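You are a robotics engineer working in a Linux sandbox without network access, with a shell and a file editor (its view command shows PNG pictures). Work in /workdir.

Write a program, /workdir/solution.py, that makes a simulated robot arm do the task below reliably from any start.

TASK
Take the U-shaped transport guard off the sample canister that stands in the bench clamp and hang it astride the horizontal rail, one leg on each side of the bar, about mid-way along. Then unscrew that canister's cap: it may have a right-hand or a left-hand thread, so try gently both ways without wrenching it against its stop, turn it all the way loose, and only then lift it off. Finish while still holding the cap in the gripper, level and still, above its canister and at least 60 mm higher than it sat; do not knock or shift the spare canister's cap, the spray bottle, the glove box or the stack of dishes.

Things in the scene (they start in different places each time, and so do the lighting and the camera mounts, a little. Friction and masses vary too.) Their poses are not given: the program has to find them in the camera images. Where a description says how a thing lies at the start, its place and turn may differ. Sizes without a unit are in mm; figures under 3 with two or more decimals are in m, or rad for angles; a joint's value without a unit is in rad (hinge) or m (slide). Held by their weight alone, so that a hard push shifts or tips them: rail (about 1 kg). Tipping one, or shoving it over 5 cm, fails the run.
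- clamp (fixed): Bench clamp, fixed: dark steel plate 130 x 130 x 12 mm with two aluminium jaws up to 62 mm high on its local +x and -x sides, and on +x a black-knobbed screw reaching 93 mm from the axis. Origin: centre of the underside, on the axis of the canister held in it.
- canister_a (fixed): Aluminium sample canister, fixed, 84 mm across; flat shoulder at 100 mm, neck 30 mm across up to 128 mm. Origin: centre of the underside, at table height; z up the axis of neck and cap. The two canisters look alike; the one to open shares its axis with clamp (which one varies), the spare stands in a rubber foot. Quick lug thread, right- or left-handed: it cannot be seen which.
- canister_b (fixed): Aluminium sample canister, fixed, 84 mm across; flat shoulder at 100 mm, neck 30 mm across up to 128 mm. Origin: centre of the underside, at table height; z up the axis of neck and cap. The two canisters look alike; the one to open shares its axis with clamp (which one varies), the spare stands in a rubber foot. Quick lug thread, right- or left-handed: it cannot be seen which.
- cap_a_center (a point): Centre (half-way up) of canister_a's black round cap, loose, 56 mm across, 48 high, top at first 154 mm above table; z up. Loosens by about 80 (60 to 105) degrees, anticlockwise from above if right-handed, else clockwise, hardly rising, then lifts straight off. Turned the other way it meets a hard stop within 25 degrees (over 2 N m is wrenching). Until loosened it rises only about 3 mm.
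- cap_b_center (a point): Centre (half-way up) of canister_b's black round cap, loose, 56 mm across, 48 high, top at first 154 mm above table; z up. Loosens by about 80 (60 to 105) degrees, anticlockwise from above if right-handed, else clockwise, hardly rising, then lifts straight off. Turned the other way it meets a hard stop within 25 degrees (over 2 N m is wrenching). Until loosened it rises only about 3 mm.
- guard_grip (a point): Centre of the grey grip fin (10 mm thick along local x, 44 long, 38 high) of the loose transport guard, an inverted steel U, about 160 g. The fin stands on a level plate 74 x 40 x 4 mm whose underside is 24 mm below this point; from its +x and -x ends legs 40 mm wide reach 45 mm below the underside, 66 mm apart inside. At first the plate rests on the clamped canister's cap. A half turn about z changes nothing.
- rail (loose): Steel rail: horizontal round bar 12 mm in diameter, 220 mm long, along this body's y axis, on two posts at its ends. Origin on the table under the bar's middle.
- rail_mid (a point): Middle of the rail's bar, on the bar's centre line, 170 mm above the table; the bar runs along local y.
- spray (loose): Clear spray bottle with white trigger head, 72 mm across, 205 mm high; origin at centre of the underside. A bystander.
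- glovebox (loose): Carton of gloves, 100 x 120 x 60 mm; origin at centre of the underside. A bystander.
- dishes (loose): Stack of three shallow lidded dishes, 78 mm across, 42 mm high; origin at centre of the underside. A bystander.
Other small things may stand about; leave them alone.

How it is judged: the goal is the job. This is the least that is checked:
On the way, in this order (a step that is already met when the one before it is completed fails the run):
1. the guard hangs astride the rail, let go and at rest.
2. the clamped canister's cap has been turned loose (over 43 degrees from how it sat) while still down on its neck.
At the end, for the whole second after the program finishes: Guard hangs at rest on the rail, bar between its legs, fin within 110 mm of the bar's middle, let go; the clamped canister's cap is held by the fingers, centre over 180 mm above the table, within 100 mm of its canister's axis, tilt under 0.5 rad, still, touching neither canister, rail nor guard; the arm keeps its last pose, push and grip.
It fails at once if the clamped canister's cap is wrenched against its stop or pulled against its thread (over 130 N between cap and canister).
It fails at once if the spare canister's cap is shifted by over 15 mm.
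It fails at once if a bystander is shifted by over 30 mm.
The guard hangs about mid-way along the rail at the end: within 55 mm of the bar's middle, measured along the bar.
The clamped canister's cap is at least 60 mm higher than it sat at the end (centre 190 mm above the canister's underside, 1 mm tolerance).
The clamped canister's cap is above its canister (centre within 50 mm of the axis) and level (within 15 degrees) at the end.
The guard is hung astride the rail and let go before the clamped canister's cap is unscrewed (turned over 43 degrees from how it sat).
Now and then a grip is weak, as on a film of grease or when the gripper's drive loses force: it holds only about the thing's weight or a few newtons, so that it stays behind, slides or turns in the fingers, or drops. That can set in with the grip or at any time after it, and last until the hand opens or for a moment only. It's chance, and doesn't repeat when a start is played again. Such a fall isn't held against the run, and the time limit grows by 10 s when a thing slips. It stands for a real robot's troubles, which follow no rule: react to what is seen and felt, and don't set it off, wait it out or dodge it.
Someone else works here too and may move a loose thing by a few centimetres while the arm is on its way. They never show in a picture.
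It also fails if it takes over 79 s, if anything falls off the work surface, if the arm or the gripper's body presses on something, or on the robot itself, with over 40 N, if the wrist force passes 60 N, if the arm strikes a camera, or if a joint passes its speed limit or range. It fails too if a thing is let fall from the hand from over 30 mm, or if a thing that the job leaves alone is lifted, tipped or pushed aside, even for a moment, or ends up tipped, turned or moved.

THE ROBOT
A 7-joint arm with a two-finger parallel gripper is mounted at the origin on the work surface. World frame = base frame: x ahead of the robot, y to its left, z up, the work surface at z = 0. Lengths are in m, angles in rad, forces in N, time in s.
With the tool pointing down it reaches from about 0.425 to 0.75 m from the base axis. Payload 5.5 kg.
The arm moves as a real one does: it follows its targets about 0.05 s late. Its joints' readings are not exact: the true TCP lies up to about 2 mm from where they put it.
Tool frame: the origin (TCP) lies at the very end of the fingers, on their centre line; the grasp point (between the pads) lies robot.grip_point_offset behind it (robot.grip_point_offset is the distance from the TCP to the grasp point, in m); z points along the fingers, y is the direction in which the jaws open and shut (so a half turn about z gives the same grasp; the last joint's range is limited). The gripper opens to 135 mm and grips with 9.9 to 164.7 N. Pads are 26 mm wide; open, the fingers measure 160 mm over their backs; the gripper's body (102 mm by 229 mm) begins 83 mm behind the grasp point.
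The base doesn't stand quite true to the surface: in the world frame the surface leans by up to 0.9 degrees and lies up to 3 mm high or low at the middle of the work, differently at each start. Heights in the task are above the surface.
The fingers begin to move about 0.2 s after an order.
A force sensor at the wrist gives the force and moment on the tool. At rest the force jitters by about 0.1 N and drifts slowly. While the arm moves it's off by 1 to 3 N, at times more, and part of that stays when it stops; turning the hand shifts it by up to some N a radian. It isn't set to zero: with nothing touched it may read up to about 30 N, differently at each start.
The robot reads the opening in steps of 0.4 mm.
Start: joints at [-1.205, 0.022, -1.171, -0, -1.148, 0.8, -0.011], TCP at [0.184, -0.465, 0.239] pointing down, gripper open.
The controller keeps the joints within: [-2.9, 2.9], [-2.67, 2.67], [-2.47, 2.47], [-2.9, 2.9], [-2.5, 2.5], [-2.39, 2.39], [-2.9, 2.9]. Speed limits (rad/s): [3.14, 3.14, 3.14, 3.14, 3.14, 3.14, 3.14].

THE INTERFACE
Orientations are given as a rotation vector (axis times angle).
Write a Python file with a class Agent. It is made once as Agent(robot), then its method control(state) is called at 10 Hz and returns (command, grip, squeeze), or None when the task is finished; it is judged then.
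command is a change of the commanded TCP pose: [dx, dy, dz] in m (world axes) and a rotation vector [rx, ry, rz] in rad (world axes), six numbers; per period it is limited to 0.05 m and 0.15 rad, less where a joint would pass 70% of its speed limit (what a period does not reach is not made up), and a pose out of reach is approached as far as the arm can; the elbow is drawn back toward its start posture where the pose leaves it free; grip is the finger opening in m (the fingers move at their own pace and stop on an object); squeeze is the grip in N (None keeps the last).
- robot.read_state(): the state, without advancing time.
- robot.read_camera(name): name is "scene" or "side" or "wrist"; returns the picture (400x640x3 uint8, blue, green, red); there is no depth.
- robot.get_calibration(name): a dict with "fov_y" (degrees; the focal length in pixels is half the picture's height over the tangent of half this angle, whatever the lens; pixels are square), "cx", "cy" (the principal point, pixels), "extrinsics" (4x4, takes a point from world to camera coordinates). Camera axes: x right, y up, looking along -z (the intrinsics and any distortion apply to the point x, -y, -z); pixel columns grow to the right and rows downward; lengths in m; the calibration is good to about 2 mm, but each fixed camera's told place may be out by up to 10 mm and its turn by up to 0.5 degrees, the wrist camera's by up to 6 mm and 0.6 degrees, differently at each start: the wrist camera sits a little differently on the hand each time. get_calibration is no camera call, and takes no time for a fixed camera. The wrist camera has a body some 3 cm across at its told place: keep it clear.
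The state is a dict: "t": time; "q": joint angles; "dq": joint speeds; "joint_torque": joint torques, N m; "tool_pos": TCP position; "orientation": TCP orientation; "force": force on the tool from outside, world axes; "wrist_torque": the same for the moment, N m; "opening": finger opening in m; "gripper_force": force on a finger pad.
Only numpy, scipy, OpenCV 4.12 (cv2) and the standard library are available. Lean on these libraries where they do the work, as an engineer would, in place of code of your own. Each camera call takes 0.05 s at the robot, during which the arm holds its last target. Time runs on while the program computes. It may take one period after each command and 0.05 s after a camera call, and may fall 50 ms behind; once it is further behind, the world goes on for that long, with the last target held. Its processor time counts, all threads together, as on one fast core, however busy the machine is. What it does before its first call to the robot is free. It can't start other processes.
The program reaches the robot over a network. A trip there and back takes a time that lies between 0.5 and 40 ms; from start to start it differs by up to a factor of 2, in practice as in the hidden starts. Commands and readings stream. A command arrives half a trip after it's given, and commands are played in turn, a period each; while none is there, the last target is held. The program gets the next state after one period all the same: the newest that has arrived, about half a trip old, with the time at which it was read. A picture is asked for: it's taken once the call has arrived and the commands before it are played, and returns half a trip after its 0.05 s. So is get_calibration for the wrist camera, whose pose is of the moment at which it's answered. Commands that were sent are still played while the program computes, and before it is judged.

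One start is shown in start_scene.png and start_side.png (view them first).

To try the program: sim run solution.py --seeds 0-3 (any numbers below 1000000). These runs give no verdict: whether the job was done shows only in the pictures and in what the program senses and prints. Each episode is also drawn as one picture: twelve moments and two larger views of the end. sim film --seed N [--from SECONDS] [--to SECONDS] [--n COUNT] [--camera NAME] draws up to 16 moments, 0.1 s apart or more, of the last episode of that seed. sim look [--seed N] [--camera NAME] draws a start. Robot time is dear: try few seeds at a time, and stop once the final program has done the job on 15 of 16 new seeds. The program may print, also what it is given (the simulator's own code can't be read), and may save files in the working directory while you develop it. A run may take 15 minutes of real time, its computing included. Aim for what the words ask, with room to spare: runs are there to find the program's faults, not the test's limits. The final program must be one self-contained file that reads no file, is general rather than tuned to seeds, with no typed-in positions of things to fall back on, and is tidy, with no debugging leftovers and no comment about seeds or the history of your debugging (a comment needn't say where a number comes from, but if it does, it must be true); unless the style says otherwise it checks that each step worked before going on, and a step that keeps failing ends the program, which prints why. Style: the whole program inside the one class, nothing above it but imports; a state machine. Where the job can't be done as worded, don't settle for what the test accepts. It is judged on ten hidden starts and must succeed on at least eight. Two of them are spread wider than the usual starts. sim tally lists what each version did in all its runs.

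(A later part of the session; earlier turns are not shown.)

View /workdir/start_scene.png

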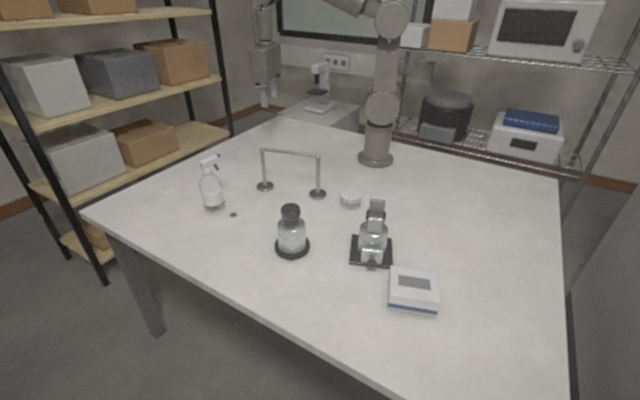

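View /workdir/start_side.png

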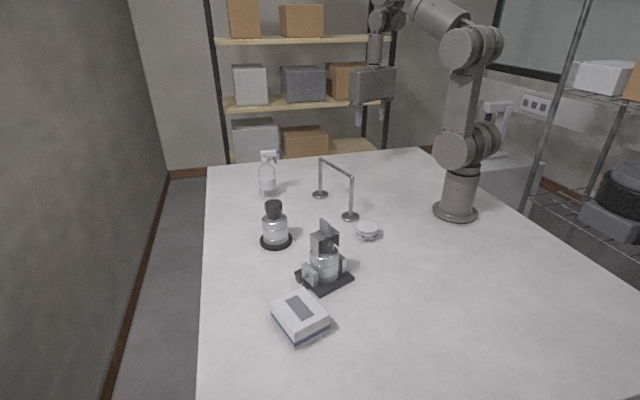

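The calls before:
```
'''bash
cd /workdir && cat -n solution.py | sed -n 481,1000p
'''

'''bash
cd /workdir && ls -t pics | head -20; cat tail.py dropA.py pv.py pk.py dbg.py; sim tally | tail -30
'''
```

```text
   481	
   482	        return next((g for g in sorted(self.grasps(), key=cost) if self.feasible(pose, g)), None)
   483	
   484	    def taking(self, guard_pose, grasp):
   485	        return self.posture_of(guard_pose @ grasp.hand)
   486	
   487	    def reachable(self, hand, margin=0.0):
   488	        posture = self.posture_of(hand)
   489	        wrist = np.linalg.norm(self.apply(hand, [0, 0, -0.36])[:2])
   490	        twist = abs(posture[3] - self.home_yaw(posture))
   491	        return -hand[2, 2] > np.cos(1.0) and 0.39 + margin < wrist < 0.8 - margin and twist < 2.3 - 8 * margin
   492	
   493	    def feasible(self, guard_pose, grasp, margin=0.0):
   494	        """Whether the hand can come straight down into a grasp without touching anything else."""
   495	        hand = guard_pose @ grasp.hand
   496	        if not self.reachable(hand, margin):
   497	            return False
   498	        parts = (((0, 0, -0.047), (0.013, grasp.opening / 2 + 0.016, 0.047)),      # fingers
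   499	                 ((0, 0, -0.165), (0.051, 0.115, 0.071)),                          # body
   500	                 ((0, 0, -0.33), (0.055, 0.055, 0.1)),                             # wrist
   501	                 (self.mount[:3, 3], (0.025, 0.025, 0.025)))                       # camera
   502	        for height in np.arange(0, 0.2, 0.03):
   503	            points = self.apply(np.linalg.inv(hand), self.obstacles - [0, 0, height])
   504	            gaps = [np.linalg.norm(np.maximum(np.abs(points - c) - half, 0), axis=1).min() for c, half in parts]
   505	            if min(gaps) < 0.008 + margin:
   506	                return False
   507	        return True
   508	
   509	    def hanging(self, gap):
   510	        """The posture that holds the guard upright over the middle of the bar, a gap above hanging."""
   511	        x, y, z, yaw = self.rail_at
   512	        hands = [self.upright([x, y, z + self.FIN_ON_RAIL + gap, yaw + turn]) @ self.held.hand for turn in (0, np.pi)]
   513	        return self.posture_of(min(hands, key=lambda hand: (not self.reachable(hand),
   514	                                                            abs(self.posture_of(hand)[3] - self.posture[3]))))
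   515	
   516	    def free_place(self):
   517	        """The nearest pose on bare table in which the held guard can be laid flat and retaken."""
   518	        grid, fields = self.plan_gradient(self.latest_overview, 0.0)
   519	        clutter = cv2.dilate(cv2.blur(np.abs(fields).max(0), (3, 3)), np.ones((47, 47)))
   520	        places = []
   521	        for bearing in np.arange(-1.0, 1.01, 0.1):
   522	            for radius in (0.48, 0.53, 0.58):
   523	                xy = radius * np.array([np.cos(bearing), np.sin(bearing)])
   524	                col, row = np.rint((xy - grid[0, 0, :2]) / self.CELL).astype(int)
   525	                if clutter[row, col] < 0.55:
   526	                    for turn in np.arange(8) * np.pi / 4:
   527	                        pose = self.lying(xy, bearing + turn, np.sign(self.guard_pose[2, 1]))
   528	                        travel = self.taking(pose, self.held) - self.posture
   529	                        places.append((max(3 * np.linalg.norm(travel[:2]), abs(travel[3])), pose))
   530	        finals = [g for g in self.grasps() if g.hangable]
   531	        for _, pose in sorted(places, key=lambda item: item[0]):
   532	            if self.feasible(pose, self.held) and any(self.feasible(pose, g, margin=0.03) for g in finals):
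   533	                return pose
   534	        return None
   535	
   536	    def table_height(self, xy):
   537	        span = (self.rail_at - self.clamp_at)[:3]
   538	        return self.clamp_at[2] + span[2] * (xy[:2] - self.clamp_at[:2]) @ span[:2] / (span[:2] @ span[:2])
   539	
   540	    def lying(self, xy, yaw, side):
   541	        """The guard on the table with its middle at xy: on its legs (side 0) or on either U-shaped side."""
   542	        height = self.table_height(xy) + (0.021 if side else 0.044)
   543	        middle = self.upright([*xy[:2], height, yaw]) @ self.frame([0, 0, 0], [side * np.pi / 2, 0, 0])
   544	        return middle @ self.frame([0, 0, 0.025])
   545	
   546	    def map_obstacles(self, views):
   547	        """Points filling everything that the hand must keep off when it goes down to the table."""
   548	        def pile(xy, radius, top):
   549	            x, y, z = np.meshgrid(*2 * [np.linspace(-radius, radius, 9)], np.linspace(0, top, int(top / 0.02) + 2))
   550	            return np.c_[x.ravel() + xy[0], y.ravel() + xy[1], z.ravel()][np.hypot(x, y).ravel() < 1.04 * radius]
   551	
   552	        rail = self.upright(self.rail_at)
   553	        spare = self.spot_round(views, [(0.028, 0.154), (0.053, 0.01)], [self.clamp_at])
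   554	        ends = self.apply(rail, [[0, -0.11, 0], [0, 0.11, 0]])
   555	        dishes = self.spot_round(views, [(0.039, 0.042)], [self.clamp_at, spare, *ends])
   556	        bar = np.linspace(*ends, 45) + [0, 0, 0.17]
   557	        parts = [pile(self.clamp_at, 0.09, 0.012), pile(self.clamp_at, 0.07, 0.062), pile(self.clamp_at, 0.042, 0.1),
   558	                 pile(self.clamp_at, 0.028, 0.154), pile(spare, 0.055, 0.012), pile(spare, 0.044, 0.1),
   559	                 pile(spare, 0.032, 0.154), pile(dishes, 0.041, 0.042), bar + [0, 0, 0.006], bar - [0, 0, 0.006]]
   560	        parts += [pile(end, 0.007, 0.176) for end in ends]
   561	        parts += [pile(xy, 0.08, 0.205) for xy in self.spot_blue(views, 0.19, np.fmin)]
   562	        parts += [pile(xy, 0.07, 0.06) for xy in self.spot_blue(views, 0.02, np.fmax)]
   563	        return np.vstack(parts)
   564	
   565	    # ---------------------------------------------------------------- finding things
   566	
   567	    def look_around(self):
   568	        views = []
   569	        for bearing in (-0.35, 0.35):
   570	            yield from self.move([0.56 * np.cos(bearing), 0.56 * np.sin(bearing), 0.43, bearing + np.pi])
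   571	            views.append(self.look())
   572	        return views
   573	
   574	    def clamp_scene(self, at):
   575	        return [(self.clamp, self.upright(at)), (self.canister, self.upright(at))]
   576	
   577	    def rail_scene(self, at):
   578	        return [(self.rail, self.upright(at))]
   579	
   580	    def sight_fingers(self, views):
   581	        """Correct the camera's mount so that the open fingers appear where they are."""
   582	        self.own_view = self.digest(np.median([view.picture for view in views], axis=0).astype(np.uint8), np.eye(4))
   583	        self.set_mount(np.zeros(6))
   584	        score, pose = self.search([self.own_view], self.fingers, [np.eye(4)],
   585	                                  self.lattice(0.011, 0.0005, np.linspace(-0.008, 0.008, 9)))
   586	        self.set_mount(np.r_[-pose[:3, 3] @ self.told_mount[:3, :3] / 0.004, 0, 0, 0])
   587	        self.fit([], lambda p: [], [], [], (2, 2), calibrate=True)
   588	        return score
   589	
   590	    def spot_clamp(self, views):
   591	        """The best dark square on the table, by its corners: the jaws hide the middle of its sides."""
   592	        grid, fields = self.plan_gradient(views, 0.012, contrast=3.0)
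   593	        side = 0.065 + 1j * self.spaced(0.065, self.CELL)
   594	        side = side[np.abs(side.imag) > 0.03]
   595	        found = []
   596	        for yaw in np.radians(np.arange(0, 90, 5)):
   597	            normals = np.repeat(np.exp(1j * yaw) * 1j ** np.arange(4), len(side))
   598	            _, score, _, (col, row) = cv2.minMaxLoc(self.correlate(fields.mean(0), normals * np.tile(side, 4), normals))
   599	            found.append((score, *grid[row, col, :2], 0, yaw))
   600	        return max(found)[1:]
   601	
   602	    def spot_rail(self, views):
   603	        """The best bar at the rail's height with a round foot under each end; returns it and its quality."""
   604	        grid, fields = self.plan_gradient(views, 0.170)
   605	        bar = (fields ** 2).mean(0)
   606	        feet = self.ring_score(views, 0.035, 0.008)
   607	        along = 1j * self.spaced(0.11, self.CELL)
   608	        found = []
   609	        for yaw in np.radians(np.arange(-90, 90, 3)):
   610	            turn = np.exp(1j * yaw)
   611	            score = self.correlate(bar, np.r_[along - 0.006, along + 0.006] * turn, turn ** 2)
   612	            for end in np.array([-0.11j, 0.11j]) * turn / self.CELL:
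   613	                score += 0.5 * np.roll(feet, (round(end.imag), round(end.real)), (0, 1))
   614	            _, best, _, (col, row) = cv2.minMaxLoc(score)
   615	            found.append((best, *grid[row, col, :2], 0, yaw))
   616	        return self.fit(views, self.rail_scene, max(found)[1:], self.SPREAD)
   617	
   618	    def track_rail(self, view, others=()):
   619	        """Follow the rail if it has been moved; returns whether it is in sight."""
   620	        poses = [self.upright(self.rail_at + [0, 0, 0, turn]) for turn in np.radians(np.arange(-15, 16, 3))]
   621	        score, pose = self.search([view], self.rail, poses, self.lattice(0.06, 0.002), others)
   622	        if score < self.SEEN + 0.1:
   623	            return False
   624	        self.rail_at, _ = self.fit([view], lambda p: self.rail_scene(p) + list(others), self.at_of(pose),
   625	                                   [0.01, 0.01, 0.001, 0.1], (3, 2, 2), only=1)
   626	        return True
   627	
   628	    def spot_guard_on_cap(self, views):
   629	        self.clamp_at, _ = self.fit(self.overview + views, self.clamp_scene, self.clamp_at, self.SPREAD,
   630	                                    calibrate=True)
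   631	        x, y, z, _ = self.clamp_at
   632	        poses = [self.upright([x, y, z + self.FIN_ON_CAP, yaw]) for yaw in np.radians(np.arange(-90, 90, 3))]
   633	        score, pose = self.search(views, self.guard, poses, self.lattice(0.024, 0.0015))
   634	        return score, self.at_of(pose)
   635	
   636	    def spot_guard_on_rail(self, view):
   637	        bar = self.upright(self.rail_at)
   638	        poses = [bar @ self.frame([0, 0, 0.17], [0, tilt, 0]) @ self.frame([0, 0, 0.03])
   639	                 for tilt in np.radians(np.arange(-80, 81, 5))]
   640	        x, y = np.meshgrid(np.arange(-0.028, 0.029, 0.002), np.arange(-0.09, 0.091, 0.0015))
   641	        _, pose = self.search([view], self.guard, poses, np.c_[x.ravel(), y.ravel()] @ bar[:3, :2].T,
   642	                              [(self.rail, bar)])
   643	        # The bar's own edges can pass for the guard's long ones, so only those across the bar are proof.
   644	        score, _ = self.search([view], self.plate_ends, [pose], self.lattice(0.001, 0.0005), [(self.guard, pose)])
   645	        return score, pose
   646	
   647	    def guard_moved(self):
   648	        score, pose = self.search([self.look()], self.guard, [self.guard_pose], self.lattice(0.02, 0.001))
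   649	        return score < self.SEEN or np.linalg.norm((pose - self.guard_pose)[:3, 3]) > 0.004
   650	
   651	    def spot_fallen_guard(self, views, xy, reach, others):
   652	        poses = [self.lying(xy, yaw, 0) for yaw in np.radians(np.arange(0, 180, 6))]
   653	        poses += [self.lying(xy, yaw, 1) for yaw in np.radians(np.arange(0, 360, 6))]
   654	        return self.search(views, self.guard, poses, self.lattice(reach, reach / 10, (0, 0.005)), others)
   655	
   656	    def guard_in_hand(self, view):
   657	        """The held guard's pose. If it has clearly slid or turned in the fingers, the grasp is updated."""
   658	        expected = view.hand @ np.linalg.inv(self.held.hand)
   659	        poses = [view.hand @ self.frame([0, 0, 0], [0, turn, 0]) @ np.linalg.inv(self.held.planned)
   660	                 for turn in np.radians(np.arange(-30, 31, 5))]
   661	        poses = [pose for pose in poses if -pose[:3, 2] @ view.hand[:3, 2] > np.cos(1.0)]
   662	        x, z = np.meshgrid(np.arange(-0.016, 0.017, 0.001), np.arange(-0.008, 0.031, 0.002))
   663	        shifts = np.c_[x.ravel(), z.ravel()] @ view.hand[:3, [0, 2]].T
   664	        score, pose = self.search([view], self.guard, poses, shifts)
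   665	        unmoved, _ = self.search([view], self.guard, [expected], shifts[np.abs(shifts).max(1) < 0.0045])
   666	        if score < max(self.SEEN, unmoved + 0.12):
   667	            return expected
   668	        self.held.hand = np.linalg.inv(pose) @ view.hand
   669	        return pose
   670	
   671	    def cap_in_hand(self):
   672	        """The score of the held cap, and how far its centre lies along the fingers from the TCP."""
   673	        view = self.look()
   674	        shifts = np.outer(np.arange(-0.022, 0.0201, 0.001), view.hand[:3, 2])
   675	        score, pose = self.search([view], self.cap, [view.hand], shifts)
   676	        return score, (pose - view.hand)[:3, 3] @ view.hand[:3, 2]
   677	
   678	    def cap_slid(self, before):
   679	        score, depth = self.cap_in_hand()
   680	        return before[0] > self.SEEN and (depth - before[1] > 0.007 or score < 0.45 * before[0])
   681	
   682	    def changes(self, views):
   683	        """The three places near table height where new overview pictures differ most from the first."""
   684	        grid, _ = self.plan_gradient([], 0.025)
   685	        differences = []
   686	        for old, new in zip(self.overview, views):
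   687	            (a, seen), (b, _) = self.plan(old, grid), self.plan(new, grid)
   688	            change = b - a - np.median((b - a)[seen > 0])
   689	            differences.append(np.where(seen, np.minimum(np.abs(change), 0.2), np.inf))
   690	        both = np.min(differences, axis=0)
   691	        both[np.isinf(both) | (np.linalg.norm(grid[..., :2] - self.clamp_at[:2], axis=2) < 0.06)] = 0
   692	        both = cv2.GaussianBlur(both, (0, 0), 0.02 / self.CELL)
   693	        places = []
   694	        for _ in range(3):
   695	            col, row = cv2.minMaxLoc(both)[3]
   696	            places.append(grid[row, col])
   697	            cv2.circle(both, (col, row), round(0.045 / self.CELL), 0, -1)
   698	        return places
   699	
   700	    def ring_score(self, views, radius, height):
   701	        ring = np.exp(1j * self.spaced(np.pi, 0.05))
   702	        field = (self.plan_gradient(views, height)[1] ** 2).mean(0)
   703	        return cv2.dilate(self.correlate(field, radius * ring, ring ** 2), np.ones((3, 3)))
   704	
   705	    def spot_round(self, views, rings, taken):
   706	        """The axis of a thing with circular edges, given as (radius, height), away from places taken."""
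   707	        grid, _ = self.plan_gradient([], 0.0)
   708	        score = sum(self.ring_score(views, *ring) for ring in rings)
   709	        for xy in taken:
   710	            score[np.linalg.norm(grid[..., :2] - xy[:2], axis=2) < 0.06] = 0
   711	        col, row = cv2.minMaxLoc(score)[3]
   712	        return grid[row, col, :2]
   713	
   714	    def spot_blue(self, views, height, combine):
   715	        """Where the views show blue at a height: the spray's head and the glove box's stripe are blue."""
< truncated lines 236-282 >
...               u, v = np.rint(uv + np.tensordot(shifts, rate, 1)).astype(int).transpose(2, 0, 1)
   763	                score -= (view.grain[np.clip(v, 0, 399), np.clip(u, 0, 639)] @ (along @ [1, -1j]) ** 2).real
   764	                count += len(points)
   765	            count = max(count, 40)
   766	            found.append((score.max() / count ** 0.5, score.max() / count, self.frame(shifts[score.argmax()]) @ pose))
   767	        return max(found, key=lambda item: item[0])[1:]
   768	
   769	    def fit(self, views, place, guess, spread, reaches=(5, 3, 2, 2), calibrate=False, only=None):
   770	        """Refine the values from which place() makes a list of (solid, pose); returns them and their quality.
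   771	
   772	        Edges are sought within each reach (pixels) in turn, for the first `only` solids; the rest just
   773	        hide things. With calibrate the camera's mount is refined too, held in place by the fingers.
   774	        """
   775	        guess, spread, n = np.array(guess, float), np.array(spread, float), len(guess)
   776	        x = np.r_[np.zeros(n), self.mount_error if calibrate else []]
   777	
   778	        def scene(x):
   779	            if calibrate:
   780	                self.set_mount(x[n:])
   781	            return place(guess + x[:n] * spread)
   782	
   783	        def misses(x):
   784	            poses = [pose for _, pose in scene(x)] + [np.eye(4)]
   785	            return np.concatenate([((self.project(view.hand @ self.mount, self.apply(poses[i], points)) - uv)
   786	                                    * normals).sum(1) for view, i, points, uv, normals, _ in edges])
   787	
   788	        for reach in reaches:
   789	            things = scene(x)
   790	            edges = [(view, i, *self.match(view, solid, pose, things[:i] + things[i + 1:], reach))
   791	                     for view in views for i, (solid, pose) in enumerate(things[:only]) if solid.contrast]
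   792	            if calibrate:
   793	                own = self.match(self.own_view, self.fingers, np.eye(4), (), min(reach, 3))
   794	                edges += 3 * [(self.own_view, -1, *own)]
   795	            strength = np.concatenate([edge[-1] for edge in edges])
   796	            for _ in range(2):
   797	                weight = 0.5 * strength / np.sqrt(1 + (misses(x) / (0.3 * reach)) ** 2)
   798	                x = least_squares(lambda x: np.r_[weight * misses(x), x], x, method="lm", ftol=1e-3,
   799	                                  max_nfev=2 * len(x) + 4).x
   800	        return guess + x[:n] * spread, (strength * np.exp(-misses(x) ** 2)).sum() / max(len(strength), 30)
   801	
   802	    def match(self, view, solid, pose, others, reach):
   803	        """For each visible edge point: the point, the picture's edge across from it, its normal and strength."""
   804	        points, uv, along = self.trace(view, solid, pose, others)
   805	        normals = along[:, ::-1] * [1, -1]
   806	        if not len(points):
   807	            return points, uv, normals, np.zeros(0)
   808	        offsets = np.arange(-reach - 1, reach + 1.01, 0.5)
   809	        lines = uv[:, None] + offsets[:, None] * normals[:, None]
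   810	        profile = np.mean([cv2.remap(view.grey, np.float32(lines + k * along[:, None]), None, cv2.INTER_LINEAR,
   811	                                     borderMode=cv2.BORDER_REPLICATE) for k in (-1.5, 0, 1.5)], axis=0)
   812	        slope = (profile[:, 2:] - profile[:, :-2]) / profile.mean(1, keepdims=True)
   813	        slope = np.maximum(slope, 0) if solid.dark else np.abs(slope)
   814	        a, b, c = slope[:, :-2], slope[:, 1:-1], slope[:, 2:]
   815	        strength = np.where((b > a) & (b >= c), b / (b + solid.contrast), 0)
   816	        best = np.arange(len(points)), np.argmax(strength * np.exp(-(offsets[2:-2] / reach) ** 2), axis=1)
   817	        vertex = np.clip((a - c)[best] / np.minimum((a - 2 * b + c)[best], -1e-6), -1, 1)
   818	        return points, uv + (offsets[2:-2][best[1]] + 0.25 * vertex)[:, None] * normals, normals, strength[best]
   819	
   820	    def trace(self, view, solid, pose, others=()):
   821	        """A solid's visible edge points (in its own frame), their pixels and their directions in the picture."""
   822	        camera = np.linalg.inv(pose) @ view.hand @ self.mount
   823	        eye = camera[:3, 3]
   824	        points, tangents = self.outline(solid, eye)
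   825	        uv = self.project(camera, points)
   826	        along = self.project(camera, points + 1e-3 * tangents) - uv
   827	        length = np.linalg.norm(along, axis=1)
   828	        u, v = np.rint(uv).astype(int).T
   829	        keep = (view.clear[np.clip(v, 0, 399), np.clip(u, 0, 639)] > 0) & (length > 0.25 * np.median(length))
   830	        for other, other_pose in others:
   831	            into = np.linalg.inv(other_pose) @ pose
   832	            keep &= ~self.hides(other, self.apply(into, eye), self.apply(into, points))
   833	        keep = np.flatnonzero(keep)
   834	        keep = keep[np.unique(u[keep] // 2 * 400 + v[keep] // 2, return_index=True)[1]]
   835	        return points[keep], uv[keep], along[keep] / length[keep, None]
   836	
   837	    def outline(self, solid, eye):
   838	        """Edge points and tangents that a solid does not hide itself; for a dark one, its silhouette only."""
   839	        points, tangents = [solid.points], [solid.tangents]
   840	        for centre, axis, radius, half in solid.rods:
   841	            e = np.eye(3)[axis]
   842	            out = (eye - centre) * (1 - e)
   843	            k = radius / (np.linalg.norm(out) + 1e-9)
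   844	            for side in (-1, 1) if k < 1 else ():
   845	                graze = k * (k * out + side * np.sqrt(1 - k * k) * np.cross(e, out))
   846	                points.append(centre + graze + np.outer(self.spaced(half, solid.step), e))
   847	                tangents.append(np.tile(e, (len(points[-1]), 1)))
   848	        points, tangents = np.vstack(points), np.vstack(tangents)
   849	        keep = ~self.hides(solid, eye, points)
   850	        if solid.dark:
   851	            across = np.cross(tangents, points - eye)
   852	            across *= 1e-3 / (np.linalg.norm(across, axis=1, keepdims=True) + 1e-12)
   853	            side = np.subtract(*[1.0 * self.hides(solid, eye, 2 * (points + k * across) - eye) for k in (-1, 1)])
   854	            keep, tangents = keep & (side != 0), tangents * side[:, None]
   855	        return points[keep], tangents[keep]
   856	
   857	    @staticmethod
   858	    def hides(solid, eye, points):
   859	        """Whether the solid, shrunk by a skin, cuts the line of sight to each point."""
   860	        ray, skin = points - eye + 1e-12, 2e-4
   861	        hit = np.zeros(len(points), bool)
   862	        for centre, half in solid.boxes:
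   863	            a, b = (centre - half + skin - eye) / ray, (centre + half - skin - eye) / ray
   864	            hit |= np.maximum(np.minimum(a, b).max(1), 0) < np.minimum(np.maximum(a, b).min(1), 1)
   865	        for centre, axis, radius, half in solid.rods:
   866	            o, d = np.roll(eye - centre, -axis), np.roll(ray, -axis, axis=1)
   867	            a, b = (skin - half - o[0]) / d[:, 0], (half - skin - o[0]) / d[:, 0]
   868	            dd = (d[:, 1:] ** 2).sum(1)
   869	            mid = -d[:, 1:] @ o[1:] / dd
   870	            span = np.sqrt(np.maximum(mid ** 2 - (o[1:] @ o[1:] - (radius - skin) ** 2) / dd, 0))
   871	            hit |= (np.maximum(np.maximum(np.minimum(a, b), mid - span), 0)
   872	                    < np.minimum(np.minimum(np.maximum(a, b), mid + span), 1))
   873	        return hit
   874	
   875	    def solid(self, boxes=(), rods=(), lines=(), step=4, contrast=0.04, dark=False):
   876	        """A model made of boxes (centre, size), rods (centre, axis, diameter, length) and lines, all in mm."""
   877	        solid = SimpleNamespace(step=step / 1e3, contrast=contrast, dark=dark,
   878	                                boxes=[(np.array(c) / 1e3, np.array(size) / 2e3) for c, size in boxes],
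   879	                                rods=[(np.array(c) / 1e3, axis, d / 2e3, length / 2e3) for c, axis, d, length in rods])
   880	        points, tangents = [], []
   881	        for centre, half in solid.boxes:
   882	            for axis in range(3):
   883	                e, u, v = np.roll(np.eye(3), -axis, axis=0)
   884	                for i, j in self.CORNERS:
   885	                    edge = centre + (i * u + j * v) * half + np.outer(self.spaced(half[axis], solid.step), e)
   886	                    # Where boxes meet flush there is a seam but no edge: two or four quadrants are filled.
   887	                    filled = sum(np.any([np.all(np.abs(edge + 1e-4 * (m * u + n * v) - c) < h, axis=1)
   888	                                         for c, h in solid.boxes], axis=0) for m, n in self.CORNERS)
   889	                    points.append(edge[filled % 2 == 1])
   890	                    tangents.append(np.tile(e, (len(points[-1]), 1)))
   891	        for centre, axis, radius, half in solid.rods:
   892	            e, u, v = np.roll(np.eye(3), -axis, axis=0)
   893	            angle = self.spaced(np.pi, solid.step / radius)[:, None]
   894	            for end in (-half, half) if radius > 0.01 else ():
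   895	                points.append(centre + end * e + radius * (np.cos(angle) * u + np.sin(angle) * v))
   896	                tangents.append(np.cos(angle) * v - np.sin(angle) * u)
   897	        for a, b in np.array(lines) / 1e3:
   898	            length = np.linalg.norm(b - a)
   899	            points.append((a + b) / 2 + np.outer(self.spaced(length / 2, solid.step), (b - a) / length))
   900	            tangents.append(np.tile((b - a) / length, (len(points[-1]), 1)))
   901	        solid.points, solid.tangents = np.vstack(points), np.vstack(tangents)
   902	        return solid
   903	
   904	    # ---------------------------------------------------------------- the wrist camera
   905	
   906	    def set_camera(self, calibration):
   907	        self.focal = 200 / np.tan(np.radians(calibration["fov_y"]) / 2)
   908	        self.centre = np.array([calibration["cx"], calibration["cy"]])
   909	        self.told_mount = np.linalg.inv(self.hand()) @ self.told_camera(calibration)
   910	        self.set_mount(np.zeros(6))
   911	
   912	    def set_mount(self, error):
   913	        """Correct the told mount by a shift and a turn, in units of their likely size."""
   914	        self.mount_error = np.array(error)
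   915	        self.mount = self.told_mount @ self.frame(0.004 * error[:3], 0.006 * error[3:])
   916	
   917	    @staticmethod
   918	    def told_camera(calibration):
   919	        return np.linalg.inv(calibration["extrinsics"]) @ np.diag([1.0, -1.0, -1.0, 1.0])
   920	
   921	    def look(self):
   922	        picture = self.robot.read_camera("wrist")
   923	        return self.make_view(picture, self.robot.get_calibration("wrist"), self.state["opening"])
   924	
   925	    def make_view(self, picture, calibration, opening):
   926	        """A picture with the hand's pose, and with the gripper's body and fingers masked out."""
   927	        view = self.digest(picture, self.told_camera(calibration) @ np.linalg.inv(self.told_mount))
   928	        view.clear[:] = 0
   929	        view.clear[3:283, 3:-3] = 1
   930	        for side in (-1, 1):
   931	            for ys, zs in (((-0.004, 0.017), (0.003, -0.1)), ((0, 0.08), (-0.085, -0.1))):
   932	                corners = np.array([(x, side * (opening / 2 + y), z) for x in (-0.017, 0.017) for y in ys for z in zs])
   933	                cv2.fillConvexPoly(view.clear, cv2.convexHull(np.int32(self.project(self.mount, corners))), 0)
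   934	        return view
   935	
   936	    @staticmethod
   937	    def digest(picture, hand):
   938	        """The grain is the saturated gradient with its angle doubled, so that an edge's sign does not matter."""
   939	        grey = cv2.GaussianBlur(np.float32(cv2.cvtColor(picture, cv2.COLOR_BGR2GRAY)), (0, 0), 0.7) + 25
   940	        soft = np.log(cv2.GaussianBlur(grey, (0, 0), 0.7))
   941	        g = cv2.Sobel(soft, -1, 1, 0) + 1j * cv2.Sobel(soft, -1, 0, 1)
   942	        return SimpleNamespace(picture=picture, hand=hand, grey=grey, grain=g ** 2 / (np.abs(g) ** 2 + 0.2 ** 2),
   943	                               clear=np.ones(grey.shape, np.uint8))
   944	
   945	    def project(self, camera, points):
   946	        p = (points - camera[:3, 3]) @ camera[:3, :3]
   947	        return self.centre + self.focal * p[..., :2] / np.maximum(p[..., 2:], 1e-3)
   948	
   949	    # ---------------------------------------------------------------- geometry
   950	
   951	    @staticmethod
   952	    def frame(position, rotvec=(0, 0, 0)):
   953	        pose = np.eye(4)
   954	        pose[:3, :3], pose[:3, 3] = cv2.Rodrigues(np.array(rotvec, float))[0], position
   955	        return pose
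   956	
   957	    @staticmethod
   958	    def apply(pose, points):
   959	        return points @ pose[:3, :3].T + pose[:3, 3]
   960	
   961	    def hand(self):
   962	        return self.frame(self.state["tool_pos"], self.state["orientation"])
   963	
   964	    def upright(self, at):
   965	        return self.frame(at[:3], (0, 0, at[3]))
   966	
   967	    def nudged(self, pose, change):
   968	        """A pose shifted and turned about its own origin, along world axes."""
   969	        return self.frame(pose[:3, 3] + change[:3], change[3:]) @ self.frame(-pose[:3, 3]) @ pose
   970	
   971	    @staticmethod
   972	    def at_of(pose):
   973	        return np.r_[pose[:3, 3], np.arctan2(pose[1, 0], pose[0, 0])]
   974	
   975	    @staticmethod
   976	    def rotation(posture):
   977	        return Rotation.from_euler("ZYX", posture[3:] + [0, 0, np.pi])
   978	
   979	    def posture_of(self, hand):
   980	        (xx, _, _), (yx, _, _), (zx, zy, zz) = hand[:3, :3]
   981	        home = self.home_yaw(hand[:3, 3])
   982	        yaw = home + self.wrap(np.arctan2(yx, xx) - home, 2 * np.pi)
   983	        return np.r_[hand[:3, 3], yaw, np.arctan2(-zx, np.hypot(xx, yx)), np.arctan2(-zy, -zz)]
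   984	
   985	    @staticmethod
   986	    def raised(posture, height):
   987	        return posture + [0, 0, height, 0, 0, 0]
   988	
   989	    @staticmethod
   990	    def home_yaw(xy):
   991	        """The hand's yaw over a place when the last joint is in the middle of its range."""
   992	        return np.arctan2(xy[1], xy[0]) + np.pi
   993	
   994	    def nearest_yaw(self, xy, yaw):
   995	        """Of the yaws a half turn apart, the one nearest the middle of the last joint's range."""
   996	        return self.home_yaw(xy) + self.wrap(yaw - self.home_yaw(xy), np.pi)
   997	
   998	    @staticmethod
   999	    def wrap(angle, period):
  1000	        return (angle + period / 2) % period - period / 2
```

```text
film_51_17.png
film_50_24.png
film_50_23.png
film_48_22.png
film_48_21.png
part_0_18.png
film_46_20.png
film_46_19.png
film_46_18.png
film_46_17.png
film_42_13.png
film_42_12.png
film_42_11.png
film_42_10.png
film_38_12.png
film_38_11.png
film_38_10.png
film_38_9.png
film_34_6.png
film_34_5.png


import pickle, sys
np.set_printoptions(precision=4, suppress=True, linewidth=170)
class Agent(Agent):
    def __init__(self, robot):
        self.log=[]; self.pics=[]; self.tag=None; self.sc=[]
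        super().__init__(robot)
    def search(self,*a,**k):
        r=super().search(*a,**k); self.sc.append('%s=%.2f'%(sys._getframe(1).f_code.co_name[-8:],r[0])); return r
    def make_view(self,picture,calibration,opening):
        self.pics.append(('wrist',picture,calibration,self.state)); return super().make_view(picture,calibration,opening)
    def dump(self):
        keep={k:v for k,v in vars(self).items() if isinstance(v,np.ndarray)}
        pickle.dump(dict(log=self.log,pics=self.pics,keep=keep),open('data/r%s.pkl'%self.tag,'wb'))
    def control(self,state):
        if self.tag is None:
            self.tag='%05d'%(abs(state['force'][0])*1e4%1e5); print('tag',self.tag)
        r=super().control(state)
        self.log.append((state,self.posture.copy(),self.grip))
        if self.visits!=getattr(self,'_v',None):
            self._v=self.visits.copy()
            if self.trouble!='none': self.dump()
        if r is None: self.dump(); print(' '.join(self.sc))
        return r

class Agent(Agent):
    k=0
    def control(self,state):
        r=super().control(state)
        if r is not None and self.visits['hang_guard']==1:
            self.k+=1
            if 2<=self.k<4: print('DROP',state['t'],state['tool_pos']); return r[0],0.02,r[2]
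        return r
from dbg import *; import sys
d=pickle.load(open('data/r%s.pkl'%sys.argv[1],'rb'))
ims=[]
for n,im,c,st in d['pics'][int(sys.argv[2]):][:15]:
    im=im[:310].copy(); cv2.putText(im,'%.1f'%st['t'],(5,20),0,.7,(0,0,255),2); ims.append(im)
grid(ims,3)
from dbg import *; import sys
for tag in sys.argv[1:]:
    d=pickle.load(open('data/r%s.pkl'%tag,'rb')); L=d['log']; F=np.array([l[0]['force'] for l in L]); F-=np.median(F,0); n=np.linalg.norm(F,axis=1)
    T=np.array([l[0]['wrist_torque'][2] for l in L]); dT=np.abs(T[3:]-T[:-3])
    print(tag,[(round(L[i][0]['t'],1),F[i].round().tolist()) for i in range(1,len(L)-1) if n[i]>11 and n[i]>=n[max(0,i-4):i+5].max()],'Tz %.2f'%dT.max())
import cv2,numpy as np,pickle,glob,time
from scipy.spatial.transform import Rotation as Ro
np.set_printoptions(precision=4,suppress=True,linewidth=170)
def load(f,cls):
    d=[x for x in pickle.load(open(f,'rb')) if x[0]=='wrist']
    v=cls(); v.shapes(); st=d[0][3]
    v.set_camera(d[0][2],v.frame(st['tool_pos'],st['orientation']))
    return v,[v.make_view(x[1],x[2],x[3]['opening']) for x in d]
def draw(v,view,things,c,size=80,zoom=4,dots=True):
    cam=view.hand@v.mount; u0=np.round(v.project(cam,np.array(c))-size).astype(int)
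    M=np.array([[zoom,0,-u0[0]*zoom],[0,zoom,-u0[1]*zoom]],float)
    im=cv2.warpAffine(view.picture,M,(2*size*zoom,)*2,flags=cv2.INTER_CUBIC)
    im=cv2.convertScaleAbs(im,alpha=1.3)
    if dots:
      for i,(s,T) in enumerate(things):
        p=v.trace(view,s,T,things[:i]+things[i+1:])[0]
        for u in v.project(cam,v.apply(T,p)): cv2.circle(im,tuple(np.round((u-u0)*zoom).astype(int).tolist()),1,[(0,0,255),(0,255,0),(255,128,0),(0,255,255)][i%4],-1)
    return im
def grid(ims,n,f='m.png'):
    ims=list(ims)
    while len(ims)%n: ims.append(ims[0]*0)
    cv2.imwrite(f,np.vstack([np.hstack(ims[i:i+n]) for i in range(0,len(ims),n)]))

def ld(tag):
    from dev import Agent
    d=pickle.load(open('data/r%s.pkl'%tag,'rb')); v=Agent(None)
    v.state=d['log'][0][0]; v.set_camera(d['pics'][0][2])
    vars(v).update(d['keep']); V=[v.make_view(x[1],x[2],x[3]['opening']) for x in d['pics']]; v.overview=V[1:3]
    return v,d,V
versions 1-1: 1 runs
version 2, p1.py: 7 runs, on seeds 1,7-12; peak wrist force 3 N, highest fall 0 mm, largest shift of a thing to be left alone 0 mm
version 3, p2.py: 6 runs, on seeds 1-6; peak wrist force 4 N, highest fall 0 mm, largest shift of a thing to be left alone 0 mm
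version 4, dev.py: 2 runs, on seeds 1-2; peak wrist force 28 N, highest fall 2 mm, largest shift of a thing to be left alone 0 mm
version 5, dev.py: 8 runs, on seeds 1-8; peak wrist force 31 N, highest fall 0 mm, largest shift of a thing to be left alone 0 mm
version 6, dev2.py: 8 runs, on seeds 9-16; peak wrist force 13 N, highest fall 181 mm, largest shift of a thing to be left alone 3 mm
version 7, dev.py: 2 runs, on seeds 5-6; peak wrist force 25 N, highest fall 0 mm, largest shift of a thing to be left alone 0 mm
version 8, dev2.py: 4 runs, on seeds 9-12; peak wrist force 26 N, highest fall 191 mm, largest shift of a thing to be left alone 22 mm
version 9, dev2.py: 4 runs, on seeds 10-13; peak wrist force 23 N, highest fall 195 mm, largest shift of a thing to be left alone 23 mm
version 10, dev3.py: 4 runs, on seeds 17-20; peak wrist force 63 N, highest fall 88 mm, largest shift of a thing to be left alone 0 mm
version 11, dA.py: 2 runs, on seeds 21-22; peak wrist force 12 N, highest fall 54 mm, largest shift of a thing to be left alone 0 mm
version 12, dB.py: 2 runs, on seeds 23-24; peak wrist force 22 N, highest fall 0 mm, largest shift of a thing to be left alone 0 mm
version 13, dC.py: 1 runs, on seeds 17; peak wrist force 12 N, highest fall 136 mm, largest shift of a thing to be left alone 0 mm
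The program as it stands hasn't run.
```

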